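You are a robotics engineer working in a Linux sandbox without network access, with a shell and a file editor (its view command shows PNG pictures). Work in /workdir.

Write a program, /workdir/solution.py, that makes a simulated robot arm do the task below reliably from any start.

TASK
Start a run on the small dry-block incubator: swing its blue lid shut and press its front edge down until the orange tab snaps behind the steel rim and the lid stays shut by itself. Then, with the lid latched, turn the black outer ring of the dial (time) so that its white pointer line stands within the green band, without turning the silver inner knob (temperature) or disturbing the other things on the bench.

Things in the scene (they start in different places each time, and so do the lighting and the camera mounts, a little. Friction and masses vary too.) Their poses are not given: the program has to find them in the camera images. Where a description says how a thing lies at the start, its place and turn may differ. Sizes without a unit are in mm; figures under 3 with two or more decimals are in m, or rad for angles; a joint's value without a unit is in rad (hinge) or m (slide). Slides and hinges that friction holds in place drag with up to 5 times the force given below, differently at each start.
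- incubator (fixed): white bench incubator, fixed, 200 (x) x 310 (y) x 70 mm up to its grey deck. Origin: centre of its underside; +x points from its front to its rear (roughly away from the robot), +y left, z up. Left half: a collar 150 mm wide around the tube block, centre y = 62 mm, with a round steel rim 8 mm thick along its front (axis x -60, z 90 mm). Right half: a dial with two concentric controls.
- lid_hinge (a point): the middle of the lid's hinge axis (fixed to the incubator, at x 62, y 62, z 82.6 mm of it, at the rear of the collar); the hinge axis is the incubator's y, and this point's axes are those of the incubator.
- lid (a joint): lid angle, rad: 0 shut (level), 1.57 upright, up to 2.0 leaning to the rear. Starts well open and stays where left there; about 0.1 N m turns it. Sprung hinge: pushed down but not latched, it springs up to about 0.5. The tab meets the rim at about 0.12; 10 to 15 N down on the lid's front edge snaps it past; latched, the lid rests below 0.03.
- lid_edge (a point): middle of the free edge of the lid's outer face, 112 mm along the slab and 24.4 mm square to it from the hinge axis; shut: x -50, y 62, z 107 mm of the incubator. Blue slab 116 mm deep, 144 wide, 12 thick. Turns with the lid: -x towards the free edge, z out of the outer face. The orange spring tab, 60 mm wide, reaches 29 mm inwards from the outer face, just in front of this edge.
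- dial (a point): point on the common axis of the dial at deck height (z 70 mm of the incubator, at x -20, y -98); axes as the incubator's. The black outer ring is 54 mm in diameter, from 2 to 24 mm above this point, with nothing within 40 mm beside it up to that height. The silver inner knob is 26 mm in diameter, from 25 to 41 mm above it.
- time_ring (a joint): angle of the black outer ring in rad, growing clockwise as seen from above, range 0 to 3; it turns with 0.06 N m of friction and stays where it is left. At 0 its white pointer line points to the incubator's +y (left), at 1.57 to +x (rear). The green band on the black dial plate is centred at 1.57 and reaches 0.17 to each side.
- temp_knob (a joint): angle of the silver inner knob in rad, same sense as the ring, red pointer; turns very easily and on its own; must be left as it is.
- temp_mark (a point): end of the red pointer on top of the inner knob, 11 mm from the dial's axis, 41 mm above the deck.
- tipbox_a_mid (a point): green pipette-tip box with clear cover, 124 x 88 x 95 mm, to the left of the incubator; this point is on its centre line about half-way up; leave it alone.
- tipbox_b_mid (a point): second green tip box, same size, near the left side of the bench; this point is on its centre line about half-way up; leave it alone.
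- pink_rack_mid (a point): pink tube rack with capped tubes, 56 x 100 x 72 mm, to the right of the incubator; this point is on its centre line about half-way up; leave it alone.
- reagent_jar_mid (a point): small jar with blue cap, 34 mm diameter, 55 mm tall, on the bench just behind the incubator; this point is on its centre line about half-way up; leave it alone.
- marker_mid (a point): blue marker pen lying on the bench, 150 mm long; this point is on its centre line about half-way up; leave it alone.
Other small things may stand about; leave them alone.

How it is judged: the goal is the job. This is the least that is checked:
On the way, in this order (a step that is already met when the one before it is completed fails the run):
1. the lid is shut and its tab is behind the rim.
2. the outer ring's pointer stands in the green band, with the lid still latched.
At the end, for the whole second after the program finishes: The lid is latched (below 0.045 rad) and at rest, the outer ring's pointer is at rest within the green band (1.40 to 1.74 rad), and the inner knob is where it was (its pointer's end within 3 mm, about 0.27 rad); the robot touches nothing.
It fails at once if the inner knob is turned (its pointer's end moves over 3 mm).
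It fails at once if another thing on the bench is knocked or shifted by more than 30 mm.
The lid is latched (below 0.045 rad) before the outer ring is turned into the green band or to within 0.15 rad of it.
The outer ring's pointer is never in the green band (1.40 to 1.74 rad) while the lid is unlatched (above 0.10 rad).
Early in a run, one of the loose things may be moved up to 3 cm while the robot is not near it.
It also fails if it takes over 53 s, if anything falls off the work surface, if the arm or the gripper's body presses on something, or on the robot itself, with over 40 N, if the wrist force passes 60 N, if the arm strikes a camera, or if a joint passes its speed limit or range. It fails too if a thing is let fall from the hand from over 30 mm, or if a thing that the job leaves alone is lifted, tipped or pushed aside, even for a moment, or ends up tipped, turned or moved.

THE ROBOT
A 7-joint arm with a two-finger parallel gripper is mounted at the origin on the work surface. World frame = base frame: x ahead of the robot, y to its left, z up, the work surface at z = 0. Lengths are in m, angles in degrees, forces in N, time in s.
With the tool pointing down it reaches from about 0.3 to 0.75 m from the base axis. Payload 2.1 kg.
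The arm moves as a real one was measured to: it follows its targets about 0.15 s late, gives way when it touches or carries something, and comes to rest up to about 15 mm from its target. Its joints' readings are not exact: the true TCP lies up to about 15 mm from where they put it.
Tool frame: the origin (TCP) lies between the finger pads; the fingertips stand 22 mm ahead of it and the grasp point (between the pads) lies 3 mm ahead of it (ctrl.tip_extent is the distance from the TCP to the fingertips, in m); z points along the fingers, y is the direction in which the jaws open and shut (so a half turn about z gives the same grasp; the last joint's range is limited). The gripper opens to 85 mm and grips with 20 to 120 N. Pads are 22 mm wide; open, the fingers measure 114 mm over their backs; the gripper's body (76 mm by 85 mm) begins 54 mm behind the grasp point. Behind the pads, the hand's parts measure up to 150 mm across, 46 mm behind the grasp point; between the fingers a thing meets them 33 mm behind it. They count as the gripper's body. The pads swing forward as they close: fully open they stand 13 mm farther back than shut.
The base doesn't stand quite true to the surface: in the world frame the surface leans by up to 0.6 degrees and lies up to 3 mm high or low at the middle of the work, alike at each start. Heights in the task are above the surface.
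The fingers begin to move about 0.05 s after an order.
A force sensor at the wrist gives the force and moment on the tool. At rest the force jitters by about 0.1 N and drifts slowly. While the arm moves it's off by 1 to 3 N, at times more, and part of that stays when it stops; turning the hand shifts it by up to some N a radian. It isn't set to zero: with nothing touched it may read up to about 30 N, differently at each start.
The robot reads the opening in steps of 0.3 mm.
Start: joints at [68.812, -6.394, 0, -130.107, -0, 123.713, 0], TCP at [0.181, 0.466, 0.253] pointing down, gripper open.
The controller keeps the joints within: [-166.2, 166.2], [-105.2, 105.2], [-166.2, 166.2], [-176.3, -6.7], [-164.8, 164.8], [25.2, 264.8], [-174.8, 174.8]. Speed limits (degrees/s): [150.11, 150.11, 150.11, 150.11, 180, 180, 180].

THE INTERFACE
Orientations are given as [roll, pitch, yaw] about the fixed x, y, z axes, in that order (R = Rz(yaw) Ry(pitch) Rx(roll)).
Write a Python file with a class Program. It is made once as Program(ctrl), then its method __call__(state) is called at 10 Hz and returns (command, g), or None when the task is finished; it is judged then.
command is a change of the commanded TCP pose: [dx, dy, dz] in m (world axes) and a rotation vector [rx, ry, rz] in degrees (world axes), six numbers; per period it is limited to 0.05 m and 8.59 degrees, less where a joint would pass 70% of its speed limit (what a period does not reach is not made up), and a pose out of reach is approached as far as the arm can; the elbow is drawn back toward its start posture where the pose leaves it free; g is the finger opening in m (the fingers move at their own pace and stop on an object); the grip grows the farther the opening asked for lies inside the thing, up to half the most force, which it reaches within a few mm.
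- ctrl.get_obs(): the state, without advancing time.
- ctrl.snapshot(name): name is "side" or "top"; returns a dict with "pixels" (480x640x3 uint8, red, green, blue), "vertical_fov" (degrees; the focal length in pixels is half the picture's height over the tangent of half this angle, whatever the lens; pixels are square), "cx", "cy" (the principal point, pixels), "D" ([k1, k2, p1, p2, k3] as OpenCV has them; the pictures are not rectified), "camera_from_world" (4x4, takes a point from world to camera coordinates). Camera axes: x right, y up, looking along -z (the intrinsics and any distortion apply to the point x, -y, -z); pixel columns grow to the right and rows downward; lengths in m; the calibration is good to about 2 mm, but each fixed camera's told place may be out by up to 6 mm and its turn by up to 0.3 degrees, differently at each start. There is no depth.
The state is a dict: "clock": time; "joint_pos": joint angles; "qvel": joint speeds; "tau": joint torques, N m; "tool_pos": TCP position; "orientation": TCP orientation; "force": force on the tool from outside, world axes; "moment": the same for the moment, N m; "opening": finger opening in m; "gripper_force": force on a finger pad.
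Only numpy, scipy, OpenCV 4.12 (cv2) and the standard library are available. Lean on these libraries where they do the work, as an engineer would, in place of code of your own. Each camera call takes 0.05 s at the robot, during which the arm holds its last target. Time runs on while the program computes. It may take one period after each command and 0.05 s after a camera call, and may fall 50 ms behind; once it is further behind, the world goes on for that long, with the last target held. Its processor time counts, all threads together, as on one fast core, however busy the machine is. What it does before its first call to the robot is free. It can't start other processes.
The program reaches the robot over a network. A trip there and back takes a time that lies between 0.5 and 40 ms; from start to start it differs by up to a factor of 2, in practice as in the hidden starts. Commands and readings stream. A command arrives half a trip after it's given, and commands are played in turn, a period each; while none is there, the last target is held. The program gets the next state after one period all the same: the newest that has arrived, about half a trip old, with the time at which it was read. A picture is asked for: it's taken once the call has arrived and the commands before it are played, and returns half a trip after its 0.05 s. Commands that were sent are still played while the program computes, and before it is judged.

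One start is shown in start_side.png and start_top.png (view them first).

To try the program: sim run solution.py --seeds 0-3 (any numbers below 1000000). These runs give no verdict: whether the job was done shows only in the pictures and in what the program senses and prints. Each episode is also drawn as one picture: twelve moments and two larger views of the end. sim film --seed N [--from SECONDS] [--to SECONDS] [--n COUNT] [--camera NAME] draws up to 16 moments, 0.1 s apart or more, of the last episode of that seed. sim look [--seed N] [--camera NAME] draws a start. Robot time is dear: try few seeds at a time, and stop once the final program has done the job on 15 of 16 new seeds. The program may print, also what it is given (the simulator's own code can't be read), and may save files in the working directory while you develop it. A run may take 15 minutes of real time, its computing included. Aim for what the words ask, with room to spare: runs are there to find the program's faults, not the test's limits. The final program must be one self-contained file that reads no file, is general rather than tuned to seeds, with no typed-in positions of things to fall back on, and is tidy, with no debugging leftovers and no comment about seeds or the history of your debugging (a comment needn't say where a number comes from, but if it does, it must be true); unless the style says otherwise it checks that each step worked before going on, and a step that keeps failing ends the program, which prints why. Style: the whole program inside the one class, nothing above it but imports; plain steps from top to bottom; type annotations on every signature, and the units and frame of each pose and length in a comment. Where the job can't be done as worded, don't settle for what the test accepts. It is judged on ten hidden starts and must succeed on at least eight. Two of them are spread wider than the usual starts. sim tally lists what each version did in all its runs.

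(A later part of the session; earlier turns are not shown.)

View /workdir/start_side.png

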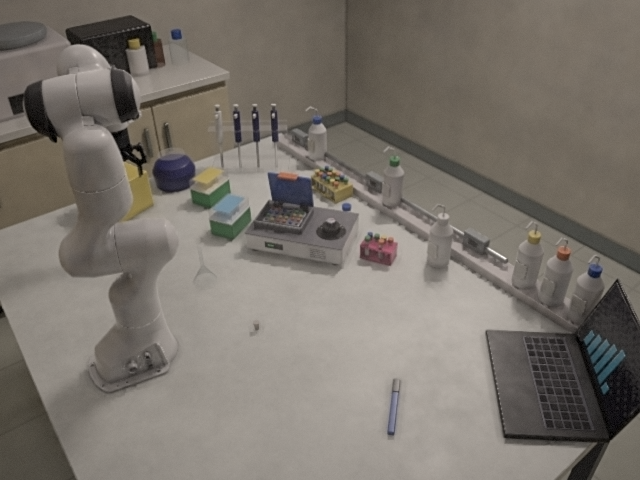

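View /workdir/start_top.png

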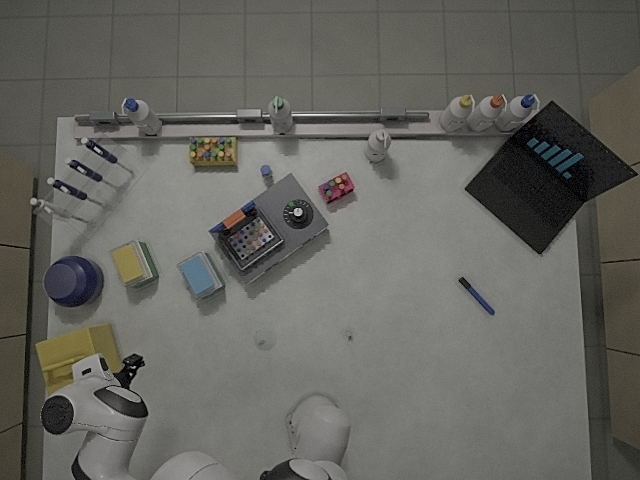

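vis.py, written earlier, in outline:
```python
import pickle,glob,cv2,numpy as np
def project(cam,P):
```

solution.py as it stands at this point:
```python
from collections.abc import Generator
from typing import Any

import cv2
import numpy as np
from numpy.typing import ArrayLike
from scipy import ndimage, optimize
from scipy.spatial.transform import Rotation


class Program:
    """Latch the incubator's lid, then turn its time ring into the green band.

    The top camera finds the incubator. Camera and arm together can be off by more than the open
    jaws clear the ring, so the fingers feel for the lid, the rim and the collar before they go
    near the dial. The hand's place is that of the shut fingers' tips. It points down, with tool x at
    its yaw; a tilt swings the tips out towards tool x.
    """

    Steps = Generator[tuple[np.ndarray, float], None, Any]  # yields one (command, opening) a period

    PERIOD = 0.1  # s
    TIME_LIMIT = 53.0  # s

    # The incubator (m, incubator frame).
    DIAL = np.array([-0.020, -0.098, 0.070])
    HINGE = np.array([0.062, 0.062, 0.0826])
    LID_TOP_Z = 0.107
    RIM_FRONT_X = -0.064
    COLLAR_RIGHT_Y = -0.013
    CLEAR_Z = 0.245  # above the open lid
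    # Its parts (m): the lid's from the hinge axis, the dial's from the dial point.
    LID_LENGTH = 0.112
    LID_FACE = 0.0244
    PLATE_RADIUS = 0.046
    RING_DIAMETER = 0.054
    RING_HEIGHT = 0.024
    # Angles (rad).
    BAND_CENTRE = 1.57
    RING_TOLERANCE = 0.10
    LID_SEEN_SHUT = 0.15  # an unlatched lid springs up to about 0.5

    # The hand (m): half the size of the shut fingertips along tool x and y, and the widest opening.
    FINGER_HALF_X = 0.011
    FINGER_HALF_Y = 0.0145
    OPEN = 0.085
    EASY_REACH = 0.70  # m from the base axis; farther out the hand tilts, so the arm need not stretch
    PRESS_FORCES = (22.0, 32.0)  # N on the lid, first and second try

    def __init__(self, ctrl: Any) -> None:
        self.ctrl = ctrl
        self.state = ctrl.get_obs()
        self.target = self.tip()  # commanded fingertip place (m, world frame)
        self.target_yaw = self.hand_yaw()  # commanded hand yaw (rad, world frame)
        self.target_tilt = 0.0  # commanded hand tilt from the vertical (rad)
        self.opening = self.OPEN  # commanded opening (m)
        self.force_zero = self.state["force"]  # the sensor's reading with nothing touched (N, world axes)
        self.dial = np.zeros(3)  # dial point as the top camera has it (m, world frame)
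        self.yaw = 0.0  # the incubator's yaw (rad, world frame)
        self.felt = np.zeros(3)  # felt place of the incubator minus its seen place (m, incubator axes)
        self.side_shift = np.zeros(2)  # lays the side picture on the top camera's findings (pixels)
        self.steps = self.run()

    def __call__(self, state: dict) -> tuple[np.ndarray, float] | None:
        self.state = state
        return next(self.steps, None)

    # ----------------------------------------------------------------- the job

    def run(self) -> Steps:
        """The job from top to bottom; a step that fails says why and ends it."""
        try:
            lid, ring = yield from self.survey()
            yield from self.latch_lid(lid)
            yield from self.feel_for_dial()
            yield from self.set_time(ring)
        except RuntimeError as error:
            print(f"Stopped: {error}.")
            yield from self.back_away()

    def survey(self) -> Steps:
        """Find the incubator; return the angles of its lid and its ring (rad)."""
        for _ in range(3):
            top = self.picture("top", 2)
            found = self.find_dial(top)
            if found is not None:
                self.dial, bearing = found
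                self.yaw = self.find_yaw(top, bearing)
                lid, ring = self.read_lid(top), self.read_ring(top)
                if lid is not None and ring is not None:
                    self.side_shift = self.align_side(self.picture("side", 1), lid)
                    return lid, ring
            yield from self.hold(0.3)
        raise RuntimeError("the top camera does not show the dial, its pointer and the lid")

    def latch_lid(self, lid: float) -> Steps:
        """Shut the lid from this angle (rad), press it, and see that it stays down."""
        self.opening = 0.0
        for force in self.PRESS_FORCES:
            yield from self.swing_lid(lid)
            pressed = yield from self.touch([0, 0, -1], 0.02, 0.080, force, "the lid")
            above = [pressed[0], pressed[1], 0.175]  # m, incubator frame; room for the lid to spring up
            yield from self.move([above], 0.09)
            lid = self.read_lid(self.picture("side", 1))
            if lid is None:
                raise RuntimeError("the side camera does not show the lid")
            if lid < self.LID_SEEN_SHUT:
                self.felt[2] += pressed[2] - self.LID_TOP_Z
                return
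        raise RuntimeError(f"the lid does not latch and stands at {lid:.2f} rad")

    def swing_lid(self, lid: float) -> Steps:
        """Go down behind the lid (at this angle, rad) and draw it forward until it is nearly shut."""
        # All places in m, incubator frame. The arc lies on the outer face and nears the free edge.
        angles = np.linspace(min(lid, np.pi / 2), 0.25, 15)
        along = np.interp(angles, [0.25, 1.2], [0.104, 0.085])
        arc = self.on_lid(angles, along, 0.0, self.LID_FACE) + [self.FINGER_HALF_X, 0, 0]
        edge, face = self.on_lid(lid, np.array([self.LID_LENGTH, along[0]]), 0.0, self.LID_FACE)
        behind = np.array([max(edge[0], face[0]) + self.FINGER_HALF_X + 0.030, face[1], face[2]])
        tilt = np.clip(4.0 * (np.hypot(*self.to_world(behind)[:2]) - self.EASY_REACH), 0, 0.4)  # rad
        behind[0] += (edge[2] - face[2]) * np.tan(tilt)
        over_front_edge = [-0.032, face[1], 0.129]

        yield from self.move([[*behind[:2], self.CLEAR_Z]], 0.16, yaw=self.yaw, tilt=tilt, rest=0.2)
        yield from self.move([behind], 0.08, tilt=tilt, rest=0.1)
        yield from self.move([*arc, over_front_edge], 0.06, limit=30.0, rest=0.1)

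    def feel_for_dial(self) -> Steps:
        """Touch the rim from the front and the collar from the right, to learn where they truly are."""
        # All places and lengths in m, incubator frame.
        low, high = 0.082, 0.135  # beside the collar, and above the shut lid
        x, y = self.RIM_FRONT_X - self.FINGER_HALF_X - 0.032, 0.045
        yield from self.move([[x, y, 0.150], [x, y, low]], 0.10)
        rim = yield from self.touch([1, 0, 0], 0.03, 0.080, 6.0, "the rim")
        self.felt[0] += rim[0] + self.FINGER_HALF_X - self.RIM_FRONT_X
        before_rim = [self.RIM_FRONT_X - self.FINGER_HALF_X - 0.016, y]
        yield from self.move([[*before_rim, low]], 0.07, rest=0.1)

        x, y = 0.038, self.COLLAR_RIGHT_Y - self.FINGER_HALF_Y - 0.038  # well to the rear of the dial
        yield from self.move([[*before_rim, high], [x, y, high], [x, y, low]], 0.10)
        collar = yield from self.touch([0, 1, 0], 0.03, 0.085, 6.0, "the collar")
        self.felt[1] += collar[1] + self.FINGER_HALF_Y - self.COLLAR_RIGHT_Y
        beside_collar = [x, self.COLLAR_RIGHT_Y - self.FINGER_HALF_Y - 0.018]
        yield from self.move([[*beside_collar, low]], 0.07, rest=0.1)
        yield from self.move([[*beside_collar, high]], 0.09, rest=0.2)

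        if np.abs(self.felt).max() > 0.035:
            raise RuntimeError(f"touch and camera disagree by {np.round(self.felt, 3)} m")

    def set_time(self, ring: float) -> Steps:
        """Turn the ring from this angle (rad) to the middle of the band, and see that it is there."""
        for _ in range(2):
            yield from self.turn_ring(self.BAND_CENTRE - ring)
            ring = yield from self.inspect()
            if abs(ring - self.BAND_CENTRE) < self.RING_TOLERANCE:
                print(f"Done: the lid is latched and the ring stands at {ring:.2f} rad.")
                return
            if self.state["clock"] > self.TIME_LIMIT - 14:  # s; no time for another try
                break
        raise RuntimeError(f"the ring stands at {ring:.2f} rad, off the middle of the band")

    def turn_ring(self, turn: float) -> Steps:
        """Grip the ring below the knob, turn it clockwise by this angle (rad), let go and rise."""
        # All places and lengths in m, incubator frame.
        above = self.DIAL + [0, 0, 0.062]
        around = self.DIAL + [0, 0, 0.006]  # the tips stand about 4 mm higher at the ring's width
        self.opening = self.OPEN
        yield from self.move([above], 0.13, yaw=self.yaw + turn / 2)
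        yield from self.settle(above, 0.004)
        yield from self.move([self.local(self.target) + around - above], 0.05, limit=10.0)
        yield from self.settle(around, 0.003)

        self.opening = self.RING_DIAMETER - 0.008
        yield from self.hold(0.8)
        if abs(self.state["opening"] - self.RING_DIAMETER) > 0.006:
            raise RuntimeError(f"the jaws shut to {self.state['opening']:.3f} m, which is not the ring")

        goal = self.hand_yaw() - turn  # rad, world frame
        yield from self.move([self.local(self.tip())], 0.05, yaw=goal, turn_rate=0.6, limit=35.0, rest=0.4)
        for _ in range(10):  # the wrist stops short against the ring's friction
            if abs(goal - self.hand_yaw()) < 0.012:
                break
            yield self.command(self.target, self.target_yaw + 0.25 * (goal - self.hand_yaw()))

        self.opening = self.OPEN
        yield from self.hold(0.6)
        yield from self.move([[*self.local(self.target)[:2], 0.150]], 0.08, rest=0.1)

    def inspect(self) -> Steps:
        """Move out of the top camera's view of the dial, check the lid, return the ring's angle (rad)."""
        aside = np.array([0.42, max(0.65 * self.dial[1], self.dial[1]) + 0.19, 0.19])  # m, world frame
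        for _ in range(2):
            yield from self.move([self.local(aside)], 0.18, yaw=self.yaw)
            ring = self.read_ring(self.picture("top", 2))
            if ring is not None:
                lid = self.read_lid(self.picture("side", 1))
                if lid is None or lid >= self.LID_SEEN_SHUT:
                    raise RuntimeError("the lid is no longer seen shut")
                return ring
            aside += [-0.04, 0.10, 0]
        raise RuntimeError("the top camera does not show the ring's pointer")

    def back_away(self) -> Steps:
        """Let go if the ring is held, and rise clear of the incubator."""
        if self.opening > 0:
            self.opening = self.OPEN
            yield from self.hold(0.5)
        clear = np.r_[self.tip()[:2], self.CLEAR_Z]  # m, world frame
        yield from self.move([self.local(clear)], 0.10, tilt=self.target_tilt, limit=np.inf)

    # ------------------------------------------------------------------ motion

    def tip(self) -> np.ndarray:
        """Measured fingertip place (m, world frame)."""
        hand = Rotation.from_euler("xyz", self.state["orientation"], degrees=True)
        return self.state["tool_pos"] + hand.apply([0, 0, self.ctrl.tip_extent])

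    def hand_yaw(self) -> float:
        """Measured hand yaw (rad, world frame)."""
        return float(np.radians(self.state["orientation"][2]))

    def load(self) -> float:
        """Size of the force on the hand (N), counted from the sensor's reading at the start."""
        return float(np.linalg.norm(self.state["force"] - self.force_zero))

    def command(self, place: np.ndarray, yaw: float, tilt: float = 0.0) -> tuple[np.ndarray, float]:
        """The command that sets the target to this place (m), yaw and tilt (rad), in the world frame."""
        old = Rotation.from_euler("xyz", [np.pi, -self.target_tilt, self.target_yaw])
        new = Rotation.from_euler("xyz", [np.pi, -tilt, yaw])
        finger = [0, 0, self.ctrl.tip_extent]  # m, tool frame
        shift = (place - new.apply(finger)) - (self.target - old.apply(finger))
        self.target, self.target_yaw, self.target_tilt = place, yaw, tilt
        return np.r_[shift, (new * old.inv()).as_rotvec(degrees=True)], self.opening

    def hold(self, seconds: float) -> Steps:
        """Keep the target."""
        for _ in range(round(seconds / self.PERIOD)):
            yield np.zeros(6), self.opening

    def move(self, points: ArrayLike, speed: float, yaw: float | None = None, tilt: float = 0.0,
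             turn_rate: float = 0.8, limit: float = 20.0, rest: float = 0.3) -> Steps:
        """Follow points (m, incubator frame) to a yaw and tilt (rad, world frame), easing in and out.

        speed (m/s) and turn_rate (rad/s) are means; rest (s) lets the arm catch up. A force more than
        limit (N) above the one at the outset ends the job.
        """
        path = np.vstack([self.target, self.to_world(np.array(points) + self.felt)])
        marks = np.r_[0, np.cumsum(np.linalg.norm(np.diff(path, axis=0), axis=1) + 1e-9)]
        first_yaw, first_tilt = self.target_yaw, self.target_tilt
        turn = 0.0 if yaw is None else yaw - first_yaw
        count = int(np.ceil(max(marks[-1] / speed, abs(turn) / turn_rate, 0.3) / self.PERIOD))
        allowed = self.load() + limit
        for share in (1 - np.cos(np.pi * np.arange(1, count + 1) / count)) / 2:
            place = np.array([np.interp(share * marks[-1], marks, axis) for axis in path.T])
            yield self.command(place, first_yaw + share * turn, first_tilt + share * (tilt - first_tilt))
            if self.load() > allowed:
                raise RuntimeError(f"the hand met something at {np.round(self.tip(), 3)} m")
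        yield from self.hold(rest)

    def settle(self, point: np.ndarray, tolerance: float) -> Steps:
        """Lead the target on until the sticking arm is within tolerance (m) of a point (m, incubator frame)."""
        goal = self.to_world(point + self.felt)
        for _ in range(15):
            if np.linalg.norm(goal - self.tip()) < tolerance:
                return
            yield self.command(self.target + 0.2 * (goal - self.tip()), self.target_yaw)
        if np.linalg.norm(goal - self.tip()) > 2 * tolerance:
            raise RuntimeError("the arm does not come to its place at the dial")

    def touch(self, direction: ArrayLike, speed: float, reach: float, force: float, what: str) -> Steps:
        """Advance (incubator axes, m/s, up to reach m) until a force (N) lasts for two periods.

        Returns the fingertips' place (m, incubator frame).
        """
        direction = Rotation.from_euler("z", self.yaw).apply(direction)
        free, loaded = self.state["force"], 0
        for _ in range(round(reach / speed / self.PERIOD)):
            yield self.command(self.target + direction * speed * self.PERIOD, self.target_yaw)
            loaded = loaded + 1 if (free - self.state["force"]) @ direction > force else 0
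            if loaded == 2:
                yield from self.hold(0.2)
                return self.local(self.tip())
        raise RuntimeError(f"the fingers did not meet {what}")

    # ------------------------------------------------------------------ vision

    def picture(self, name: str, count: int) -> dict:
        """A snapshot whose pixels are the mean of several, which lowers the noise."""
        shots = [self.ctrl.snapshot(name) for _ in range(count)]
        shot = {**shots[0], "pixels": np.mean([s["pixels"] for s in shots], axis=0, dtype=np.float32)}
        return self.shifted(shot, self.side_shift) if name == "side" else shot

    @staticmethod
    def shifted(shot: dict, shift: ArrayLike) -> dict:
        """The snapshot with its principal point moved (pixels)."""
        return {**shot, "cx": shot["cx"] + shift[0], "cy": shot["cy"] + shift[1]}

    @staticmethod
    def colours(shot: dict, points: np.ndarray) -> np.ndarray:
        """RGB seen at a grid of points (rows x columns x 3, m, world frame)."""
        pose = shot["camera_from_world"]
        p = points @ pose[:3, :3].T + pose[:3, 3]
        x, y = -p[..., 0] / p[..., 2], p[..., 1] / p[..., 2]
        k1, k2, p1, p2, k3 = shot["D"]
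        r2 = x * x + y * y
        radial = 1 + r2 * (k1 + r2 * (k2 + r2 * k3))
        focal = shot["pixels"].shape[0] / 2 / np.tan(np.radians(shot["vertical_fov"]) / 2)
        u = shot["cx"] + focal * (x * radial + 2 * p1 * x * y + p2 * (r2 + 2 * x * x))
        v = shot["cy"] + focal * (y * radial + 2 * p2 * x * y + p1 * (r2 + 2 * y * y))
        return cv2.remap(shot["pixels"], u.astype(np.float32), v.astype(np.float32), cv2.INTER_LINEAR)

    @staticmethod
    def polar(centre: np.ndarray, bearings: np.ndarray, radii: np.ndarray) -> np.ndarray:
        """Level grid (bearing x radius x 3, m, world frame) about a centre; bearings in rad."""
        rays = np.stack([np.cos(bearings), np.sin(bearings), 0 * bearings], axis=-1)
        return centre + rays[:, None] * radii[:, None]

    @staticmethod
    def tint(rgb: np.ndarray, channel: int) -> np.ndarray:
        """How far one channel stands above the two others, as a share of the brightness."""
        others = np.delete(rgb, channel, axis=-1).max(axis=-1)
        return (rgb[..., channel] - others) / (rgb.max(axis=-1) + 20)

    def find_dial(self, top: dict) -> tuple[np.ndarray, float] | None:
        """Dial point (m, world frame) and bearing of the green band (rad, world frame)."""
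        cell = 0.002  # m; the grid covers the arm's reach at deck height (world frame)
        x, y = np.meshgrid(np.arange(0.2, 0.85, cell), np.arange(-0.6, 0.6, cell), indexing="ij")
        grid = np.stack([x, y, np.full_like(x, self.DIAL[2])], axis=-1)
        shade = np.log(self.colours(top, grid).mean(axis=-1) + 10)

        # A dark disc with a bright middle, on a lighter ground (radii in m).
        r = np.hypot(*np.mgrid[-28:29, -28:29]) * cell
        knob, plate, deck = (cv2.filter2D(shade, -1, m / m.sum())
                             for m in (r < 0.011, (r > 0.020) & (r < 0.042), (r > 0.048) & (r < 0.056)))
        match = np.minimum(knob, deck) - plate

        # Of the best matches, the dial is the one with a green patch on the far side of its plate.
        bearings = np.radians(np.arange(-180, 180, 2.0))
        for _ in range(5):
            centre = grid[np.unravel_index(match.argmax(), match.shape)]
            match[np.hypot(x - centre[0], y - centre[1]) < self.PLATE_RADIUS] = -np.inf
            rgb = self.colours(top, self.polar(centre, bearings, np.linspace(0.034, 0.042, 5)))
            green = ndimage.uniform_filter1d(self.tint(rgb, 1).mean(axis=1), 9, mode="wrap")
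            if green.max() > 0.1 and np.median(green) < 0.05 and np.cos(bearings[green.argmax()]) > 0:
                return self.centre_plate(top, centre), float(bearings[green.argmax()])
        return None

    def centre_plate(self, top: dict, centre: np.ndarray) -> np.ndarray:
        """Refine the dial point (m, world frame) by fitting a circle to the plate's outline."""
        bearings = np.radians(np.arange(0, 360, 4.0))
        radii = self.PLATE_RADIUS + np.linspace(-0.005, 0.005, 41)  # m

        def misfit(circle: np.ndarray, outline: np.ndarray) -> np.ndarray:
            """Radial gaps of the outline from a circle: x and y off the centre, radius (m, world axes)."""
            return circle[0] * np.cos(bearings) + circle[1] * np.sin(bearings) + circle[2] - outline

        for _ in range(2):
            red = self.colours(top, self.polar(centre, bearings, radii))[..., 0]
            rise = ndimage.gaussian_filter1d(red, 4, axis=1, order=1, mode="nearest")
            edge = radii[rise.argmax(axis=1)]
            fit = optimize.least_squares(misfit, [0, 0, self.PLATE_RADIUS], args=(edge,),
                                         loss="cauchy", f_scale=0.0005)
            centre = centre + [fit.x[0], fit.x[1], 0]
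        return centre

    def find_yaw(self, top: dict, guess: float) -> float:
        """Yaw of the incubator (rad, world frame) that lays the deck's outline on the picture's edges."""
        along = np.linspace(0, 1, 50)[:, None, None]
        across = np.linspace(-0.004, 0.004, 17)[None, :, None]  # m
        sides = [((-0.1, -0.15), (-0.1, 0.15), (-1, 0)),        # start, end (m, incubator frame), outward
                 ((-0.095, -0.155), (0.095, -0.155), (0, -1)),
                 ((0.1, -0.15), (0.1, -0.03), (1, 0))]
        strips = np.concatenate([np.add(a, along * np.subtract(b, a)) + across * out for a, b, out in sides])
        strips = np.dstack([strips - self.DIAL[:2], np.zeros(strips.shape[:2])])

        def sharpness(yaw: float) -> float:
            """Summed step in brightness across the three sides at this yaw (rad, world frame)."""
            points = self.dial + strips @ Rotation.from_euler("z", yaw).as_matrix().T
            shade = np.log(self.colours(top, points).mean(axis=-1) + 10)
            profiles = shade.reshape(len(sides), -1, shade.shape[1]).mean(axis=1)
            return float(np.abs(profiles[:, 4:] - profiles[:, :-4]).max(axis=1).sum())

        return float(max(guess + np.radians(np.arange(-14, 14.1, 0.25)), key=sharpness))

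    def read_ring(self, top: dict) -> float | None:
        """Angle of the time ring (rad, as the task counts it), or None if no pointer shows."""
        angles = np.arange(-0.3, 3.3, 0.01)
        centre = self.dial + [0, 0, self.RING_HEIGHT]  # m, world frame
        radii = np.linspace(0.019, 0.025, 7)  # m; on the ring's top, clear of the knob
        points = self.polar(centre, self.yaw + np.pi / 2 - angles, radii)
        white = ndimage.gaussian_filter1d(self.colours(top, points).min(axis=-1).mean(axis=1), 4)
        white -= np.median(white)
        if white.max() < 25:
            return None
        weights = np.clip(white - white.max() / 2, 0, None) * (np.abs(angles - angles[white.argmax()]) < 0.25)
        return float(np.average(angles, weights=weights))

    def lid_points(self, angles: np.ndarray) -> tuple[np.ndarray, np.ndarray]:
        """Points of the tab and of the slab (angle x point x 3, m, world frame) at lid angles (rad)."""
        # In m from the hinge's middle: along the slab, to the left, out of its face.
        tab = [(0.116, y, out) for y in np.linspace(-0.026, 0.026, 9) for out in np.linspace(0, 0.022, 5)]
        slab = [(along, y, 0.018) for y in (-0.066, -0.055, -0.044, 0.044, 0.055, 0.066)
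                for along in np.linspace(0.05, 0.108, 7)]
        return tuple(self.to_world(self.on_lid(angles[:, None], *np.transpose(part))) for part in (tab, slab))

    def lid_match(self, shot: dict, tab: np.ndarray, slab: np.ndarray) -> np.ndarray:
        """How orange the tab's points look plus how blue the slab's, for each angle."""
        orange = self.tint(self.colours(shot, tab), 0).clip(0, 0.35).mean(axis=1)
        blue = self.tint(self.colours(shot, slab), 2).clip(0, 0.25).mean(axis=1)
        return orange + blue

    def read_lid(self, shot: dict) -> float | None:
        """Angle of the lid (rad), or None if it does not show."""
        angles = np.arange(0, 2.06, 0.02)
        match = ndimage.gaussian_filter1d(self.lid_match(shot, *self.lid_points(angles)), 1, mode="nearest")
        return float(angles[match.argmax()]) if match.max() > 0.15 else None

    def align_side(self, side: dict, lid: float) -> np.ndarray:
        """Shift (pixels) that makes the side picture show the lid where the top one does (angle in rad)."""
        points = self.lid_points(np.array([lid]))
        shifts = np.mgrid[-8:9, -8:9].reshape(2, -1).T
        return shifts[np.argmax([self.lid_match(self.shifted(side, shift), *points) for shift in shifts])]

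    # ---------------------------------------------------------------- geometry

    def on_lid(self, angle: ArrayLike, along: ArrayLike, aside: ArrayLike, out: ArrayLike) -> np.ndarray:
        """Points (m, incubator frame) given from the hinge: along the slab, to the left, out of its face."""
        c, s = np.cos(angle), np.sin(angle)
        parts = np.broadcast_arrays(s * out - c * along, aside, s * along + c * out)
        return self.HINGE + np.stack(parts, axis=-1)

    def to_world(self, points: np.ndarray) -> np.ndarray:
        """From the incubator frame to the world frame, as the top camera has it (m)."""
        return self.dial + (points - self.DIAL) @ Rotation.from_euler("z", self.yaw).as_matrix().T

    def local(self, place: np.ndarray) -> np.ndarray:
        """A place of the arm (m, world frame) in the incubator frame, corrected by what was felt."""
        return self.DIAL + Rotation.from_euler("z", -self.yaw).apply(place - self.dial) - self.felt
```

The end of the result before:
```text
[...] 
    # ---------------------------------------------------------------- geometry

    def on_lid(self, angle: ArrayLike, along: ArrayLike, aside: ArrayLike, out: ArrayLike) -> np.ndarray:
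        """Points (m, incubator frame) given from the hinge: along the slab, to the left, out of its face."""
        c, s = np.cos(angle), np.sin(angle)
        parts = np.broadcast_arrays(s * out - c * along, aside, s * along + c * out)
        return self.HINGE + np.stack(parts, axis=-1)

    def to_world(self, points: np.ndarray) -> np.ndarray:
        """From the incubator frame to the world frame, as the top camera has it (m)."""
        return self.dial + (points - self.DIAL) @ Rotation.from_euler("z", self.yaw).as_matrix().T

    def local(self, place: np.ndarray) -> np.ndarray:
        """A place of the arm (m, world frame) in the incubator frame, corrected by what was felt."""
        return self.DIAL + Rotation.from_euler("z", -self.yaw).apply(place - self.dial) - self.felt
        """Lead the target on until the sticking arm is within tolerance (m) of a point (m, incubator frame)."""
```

```bash
cd /workdir; cat > kn2.py <<'E'
import pickle,glob,cv2,numpy as np
from vis import samp
from solution import Program
def ang(p,dial):
    a=np.radians(np.arange(0,360,2.))[:,None]; r=np.linspace(.004,.009,6)
    q=samp(p,p['pixels'].astype('float32'),np.stack([dial[0]+r*np.cos(a),dial[1]+r*np.sin(a),a*r*0+.111],-1))
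    red=(q[...,0]-q[...,1]).mean(1); w=(red-(red.max()+np.median(red))/2).clip(0); return np.angle((w*np.exp(1j*a[:,0])).sum())
P=Program.__new__(Program)
for f in sorted(glob.glob('data/g_*')):
    d=pickle.load(open(f,'rb')); t=d['top'][0]; dial,_=P.find_dial({**t,'pixels':t['pixels'].astype('float32')})
    A=np.array([ang(p,dial) for p in d['top']]); print((A-A[0])[1:].round(2),end=' ')
L=[]
for f in sorted(glob.glob('data/r_*')):
    log,dial,yaw,pics=pickle.load(open(f,'rb')); t=[p for n,p in pics if n=='top']
    from vis import project
    c=project(t[0],dial+[0,0,.041]).round().astype(int)
    L.append(np.vstack([cv2.resize(p['pixels'][c[1]-10:c[1]+10,c[0]-10:c[0]+10,::-1],None,fx=18,fy=18,interpolation=cv2.INTER_NEAREST) for p in(t[0],t[-1])]))
cv2.imwrite('/tmp/T.png',np.hstack(L))
E
python3 kn2.py
```

View /tmp/T.png

```text
[0.06 0.09] [0.03 0.02] [0.03 0.02] [-0.01  0.01] [ 0.04 -0.02] [-0.04  0.01] [0.01 0.03] [-0.01  0.05] [-0.08 -0.  ] [-0.01 -0.06] [-0.01 -0.04] [-0.05 -0.09] [ 0.08 -0.  ] [-0.04  0.02]
```

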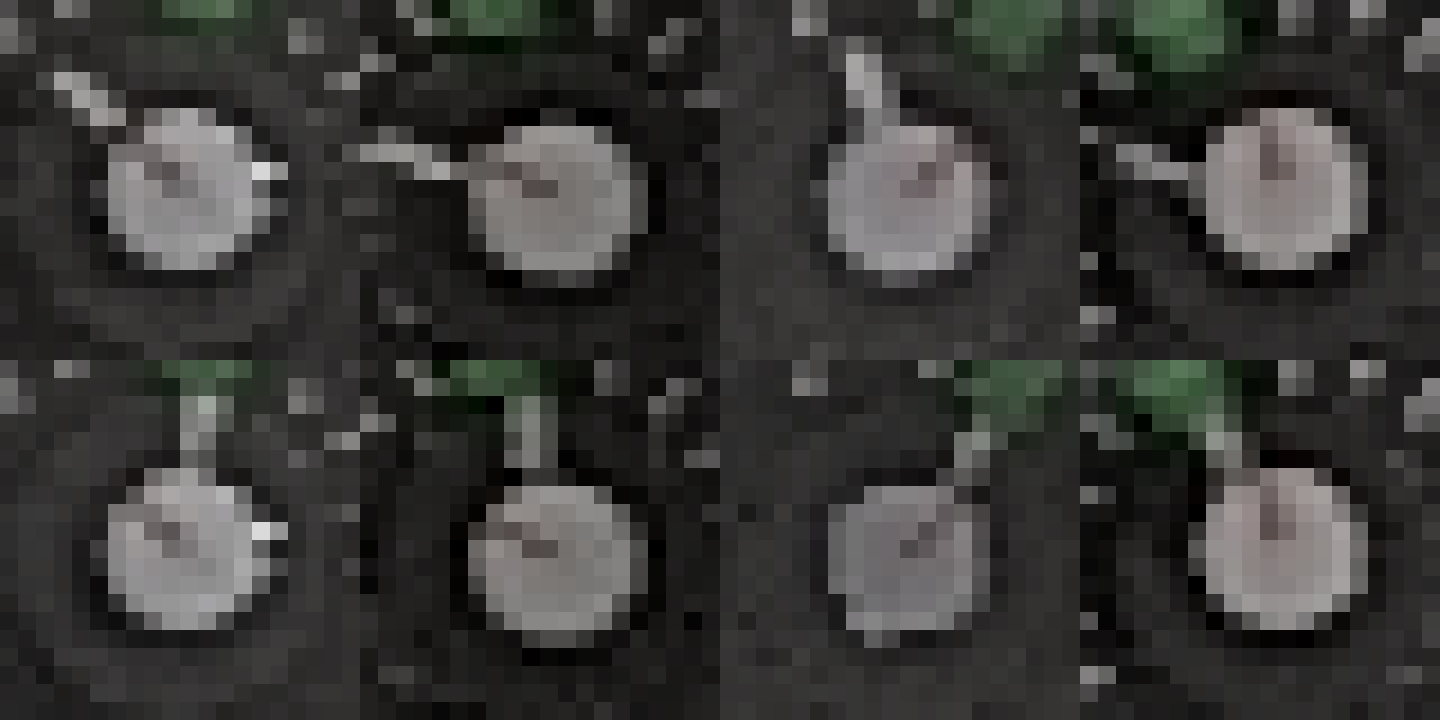

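```bash
cd /workdir; python3 - <<'E'
s=open('solution.py').read()
def rep(a,b):
    global s
    assert s.count(a)==1,a
    s=s.replace(a,b)
rep("LID_SEEN_SHUT = 0.15","LID_SEEN_SHUT = 0.20")
rep("self.FINGER_HALF_Y - 0.038  #","self.FINGER_HALF_Y - 0.042  #")
rep('0.03, 0.085, 6.0, "the collar"','0.03, 0.090, 6.0, "the collar"')
rep("Lead the target on until the sticking arm is within tolerance (m) of a point (m, incubator frame).","Lead the target on until the arm is within tolerance (m) of a point (m, incubator frame).")
rep('''        if white.max() < 25:
            return None
        weights = np.clip(white - white.max() / 2, 0, None) * (np.abs(angles - angles[white.argmax()]) < 0.25)
''','''        near = np.abs(angles - angles[white.argmax()]) < 0.25
        if white.max() < 15 or white[~near].max() > 0.7 * white.max():  # not one narrow bright line
            return None
        weights = np.clip(white - white.max() / 2, 0, None) * near
''')
rep('''        aside = np.array([0.42, max(0.65 * self.dial[1], self.dial[1]) + 0.19, 0.19])  # m, world frame
''','''        sight_y = max(0.65 * self.dial[1], self.dial[1])  # leftmost of the line of sight (m, world frame)
        aside = np.array([0.42, sight_y + 0.19, 0.19])  # m, world frame
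''')
open('solution.py','w').write(s)
open('/tmp/sm.py','w').write(s.replace("        if white.max() < 15 or","        print('white %.0f %.2f'%(white.max(),white[~near].max()/white.max()),end=' ')\n        if white.max() < 15 or").replace("            if green.max() > 0.1 and","            print('green %.2f %.2f'%(green.max(),np.median(green)),end=' ')\n            if green.max() > 0.1 and"))
E
python3 - <<'E'
import sys,glob,pickle,numpy as np
sys.path.insert(0,'/tmp'); from sm import Program
P=Program.__new__(Program)
fl=lambda t:{**t,'pixels':t['pixels'].astype('float32')}
for f in sorted(glob.glob('data/g_*')):
    t=fl(pickle.load(open(f,'rb'))['top'][0]); P.dial,b=P.find_dial(t); P.yaw=P.find_yaw(t,b); print(round(np.degrees(P.yaw),1),round(P.read_ring(t),2))
for f in glob.glob('data/r_*')+glob.glob('old/r_*'):
    log,d,y,pics=pickle.load(open(f,'rb')); P.find_dial(fl(pics[0][1])); P.dial,P.yaw=d,y; print([round(P.read_ring(fl(p)),2) for n,p in pics if n=='top'])
E
```

```text
green 0.23 -0.00 white 113 0.10 35.7 0.68
green 0.24 -0.01 white 121 0.10 -18.5 0.46
green 0.21 -0.01 white 114 0.09 -1.0 0.83
green 0.25 -0.01 white 107 0.08 -0.3 0.58
green 0.23 -0.01 white 107 0.04 -15.3 0.51
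green 0.23 0.00 white 116 0.10 19.8 0.8
green 0.18 -0.01 white 91 0.07 10.5 0.54
green 0.26 -0.00 white 72 0.11 -5.8 0.31
green 0.24 -0.00 white 105 0.06 -23.5 0.58
green 0.22 -0.02 white 121 0.10 24.5 0.81
green 0.20 -0.02 white 109 0.08 0.0 0.4
green 0.25 -0.01 white 74 0.08 -12.8 0.6
green 0.24 -0.00 white 101 0.06 -20.8 0.85
green 0.20 -0.01 white 96 0.05 -2.5 0.87
green 0.21 -0.02 white 85 0.07 white 78 0.09 [0.6, 1.58]
green 0.23 -0.02 white 75 0.13 white 74 0.09 [0.75, 1.6]
green 0.22 -0.02 white 96 0.09 white 75 0.09 [0.44, 1.6]
green 0.18 -0.02 white 97 0.08 white 57 0.06 [0.73, 1.6]
green 0.24 -0.01 white 103 0.05 white 90 0.08 white 88 0.06 [0.58, 1.31, 1.56]
green 0.23 -0.00 white 112 0.09 white 82 0.16 [0.68, 1.57]
green 0.22 -0.02 white 120 0.11 white 85 0.08 white 75 0.09 [0.81, 1.31, 1.57]
green 0.21 -0.01 white 113 0.08 white 111 0.10 [0.83, 1.55]
```

```bash
cd /workdir; sim run solution.py --seeds 200-207 | grep -v "printed"
```

```text
seed 200: ran (34.83 s, 0.07 s of it while the program computed)
  peaks (forces smoothed over 0.04 s; joint_speed as a share of its limit): {'wrist_N': 30.21, 'joint_speed': 0.41}
    Done: the lid is latched and the ring stands at 1.60 rad.
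seed 201: ran (33.47 s)
  peaks (forces smoothed over 0.04 s; joint_speed as a share of its limit): {'wrist_N': 30.29, 'joint_speed': 0.41}
    Done: the lid is latched and the ring stands at 1.58 rad.
seed 202: ran (34.18 s)
  peaks (forces smoothed over 0.04 s; joint_speed as a share of its limit): {'wrist_N': 30.76, 'joint_speed': 0.44}
    Done: the lid is latched and the ring stands at 1.57 rad.
seed 203: ran (34.72 s, 0.05 s of it while the program computed)
  peaks (forces smoothed over 0.04 s; joint_speed as a share of its limit): {'wrist_N': 27.56, 'joint_speed': 0.4}
    Done: the lid is latched and the ring stands at 1.61 rad.
seed 204: ran (33.07 s)
  peaks (forces smoothed over 0.04 s; joint_speed as a share of its limit): {'wrist_N': 29.11, 'joint_speed': 0.28}
    Done: the lid is latched and the ring stands at 1.55 rad.
seed 205: ran (32.87 s)
  peaks (forces smoothed over 0.04 s; joint_speed as a share of its limit): {'wrist_N': 30.62, 'joint_speed': 0.32}
    Done: the lid is latched and the ring stands at 1.56 rad.
seed 206: ran (34.27 s)
  peaks (forces smoothed over 0.04 s; joint_speed as a share of its limit): {'wrist_N': 29.51, 'joint_speed': 0.35}
    Done: the lid is latched and the ring stands at 1.54 rad.
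seed 207: ran (34.53 s, 0.05 s of it while the program computed)
  peaks (forces smoothed over 0.04 s; joint_speed as a share of its limit): {'wrist_N': 29.66, 'joint_speed': 0.43}
    Done: the lid is latched and the ring stands at 1.55 rad.
seed 200 drawn, picture: /workdir/pics/film_31_200.png
seed 201 drawn, picture: /workdir/pics/film_31_201.png
seed 202 drawn, picture: /workdir/pics/film_31_202.png
seed 203 drawn, picture: /workdir/pics/film_31_203.png
seed 204 drawn, picture: /workdir/pics/film_31_204.png
seed 205 drawn, picture: /workdir/pics/film_31_205.png
seed 206 drawn, picture: /workdir/pics/film_31_206.png
seed 207 drawn, picture: /workdir/pics/film_31_207.png
8 run
```

```bash
cd /workdir; sim run solution.py --seeds 208-215 | grep -v -e printed -e drawn; python3 - <<'E'
import cv2,glob,numpy as np
fs=sorted(glob.glob('pics/film_*_2[01][0-9].png'),key=lambda f:f[-7:])
L=[];S=[]
for f in fs:
    im=cv2.imread(f); L.append(cv2.resize(im[675+130:675+330,140:420],None,fx=1.7,fy=1.7,interpolation=cv2.INTER_CUBIC))
    a=cv2.resize(im[40:160,80:230],(240,192),interpolation=cv2.INTER_CUBIC); b=cv2.resize(im[675+80:675+320,600+160:600+460],(240,192),interpolation=cv2.INTER_AREA); S.append(np.hstack([a,b]))
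for n,M in(('T',L),('S',S)): cv2.imwrite(f'/tmp/{n}.png',np.vstack([np.hstack(M[i:i+4]) for i in range(0,16,4)]))
E
sim tally
```

View /tmp/T.png

View /tmp/S.png

```text
seed 208: ran (34.18 s)
  peaks (forces smoothed over 0.04 s; joint_speed as a share of its limit): {'wrist_N': 30.06, 'joint_speed': 0.35}
    Done: the lid is latched and the ring stands at 1.61 rad.
seed 209: ran (34.83 s, 0.07 s of it while the program computed)
  peaks (forces smoothed over 0.04 s; joint_speed as a share of its limit): {'wrist_N': 30.11, 'joint_speed': 0.34}
    Done: the lid is latched and the ring stands at 1.56 rad.
seed 210: ran (33.44 s, 0.07 s of it while the program computed)
  peaks (forces smoothed over 0.04 s; joint_speed as a share of its limit): {'wrist_N': 30.26, 'joint_speed': 0.32}
    Done: the lid is latched and the ring stands at 1.55 rad.
seed 211: ran (34.93 s, 0.06 s of it while the program computed)
  peaks (forces smoothed over 0.04 s; joint_speed as a share of its limit): {'wrist_N': 27.98, 'joint_speed': 0.39}
    Done: the lid is latched and the ring stands at 1.60 rad.
seed 212: ran (34.97 s)
  peaks (forces smoothed over 0.04 s; joint_speed as a share of its limit): {'wrist_N': 30.58, 'joint_speed': 0.45}
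    Done: the lid is latched and the ring stands at 1.55 rad.
seed 213: ran (34.73 s, 0.07 s of it while the program computed)
  peaks (forces smoothed over 0.04 s; joint_speed as a share of its limit): {'wrist_N': 29.02, 'joint_speed': 0.42}
    Done: the lid is latched and the ring stands at 1.57 rad.
seed 214: ran (35.68 s, 0.11 s of it while the program computed)
  peaks (forces smoothed over 0.04 s; joint_speed as a share of its limit): {'wrist_N': 29.97, 'joint_speed': 0.43}
    Done: the lid is latched and the ring stands at 1.62 rad.
seed 215: ran (34.32 s, 0.05 s of it while the program computed)
  peaks (forces smoothed over 0.04 s; joint_speed as a share of its limit): {'wrist_N': 29.11, 'joint_speed': 0.4}
    Done: the lid is latched and the ring stands at 1.55 rad.
8 run
version 1, grab.py: 14 runs, on seeds 0-13; peak wrist force 0 N, highest fall 0 mm, largest shift of a thing to be left alone 0 mm
version 2, exp.py: 1 runs, on seeds 1; peak wrist force 30 N, highest fall 0 mm, largest shift of a thing to be left alone 0 mm
version 3, dev.py: 2 runs, on seeds 1-2; peak wrist force 36 N, highest fall 0 mm, largest shift of a thing to be left alone 0 mm
version 4, fault.py: 2 runs, on seeds 7,9; peak wrist force 30 N, highest fall 0 mm, largest shift of a thing to be left alone 0 mm
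version 5, dev.py: 4 runs, on seeds 100-103; peak wrist force 32 N, highest fall 0 mm, largest shift of a thing to be left alone 0 mm
version 6, solution.py as it stands: 16 runs, on seeds 200-215; peak wrist force 31 N, highest fall 0 mm, largest shift of a thing to be left alone 0 mm
```

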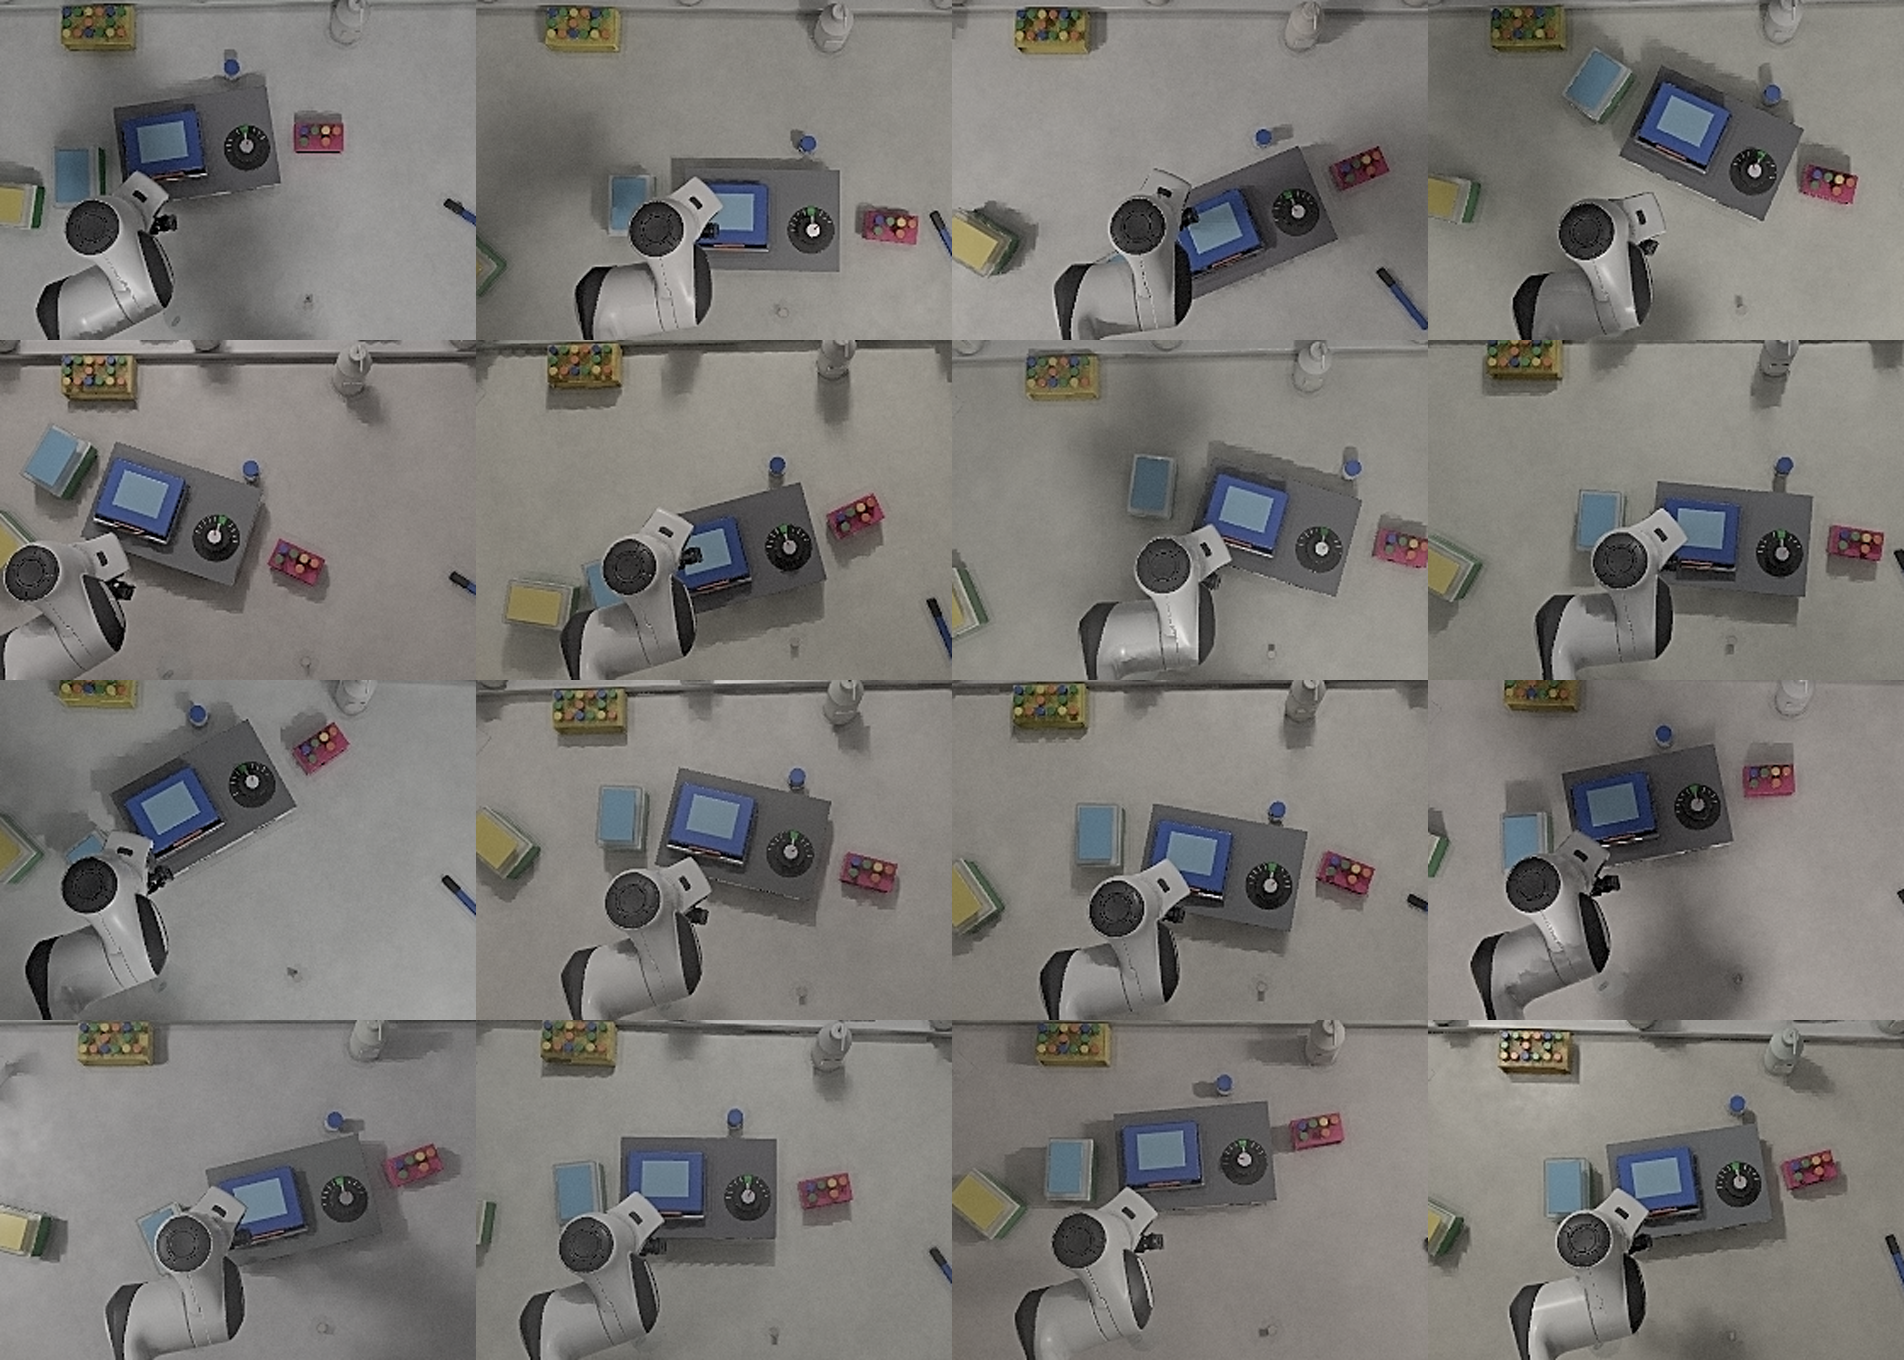

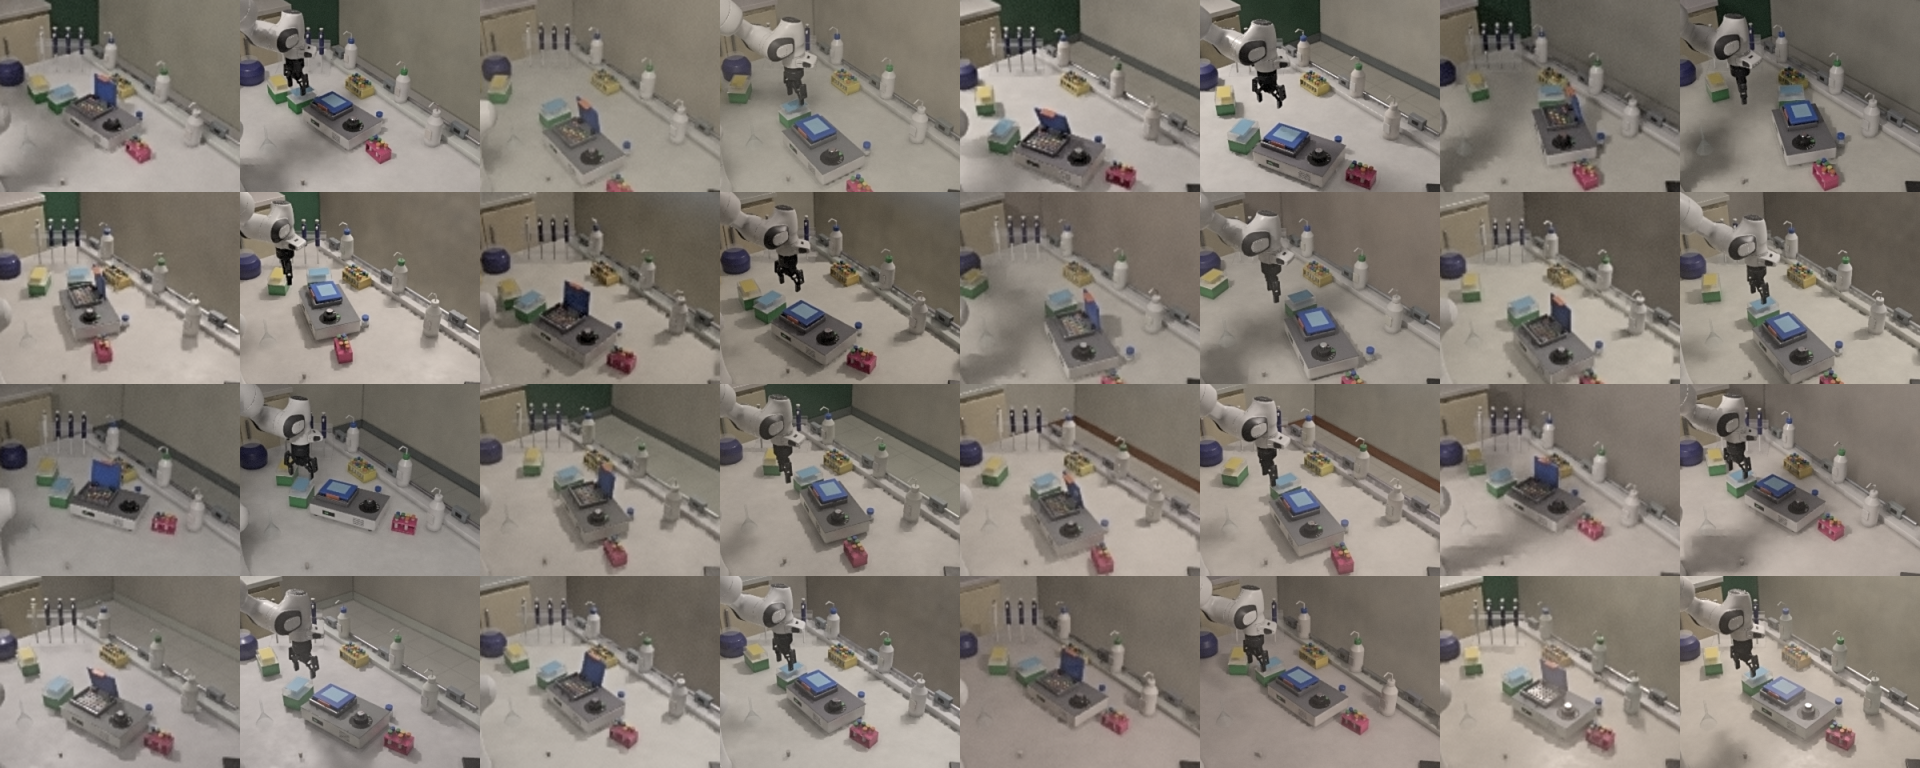

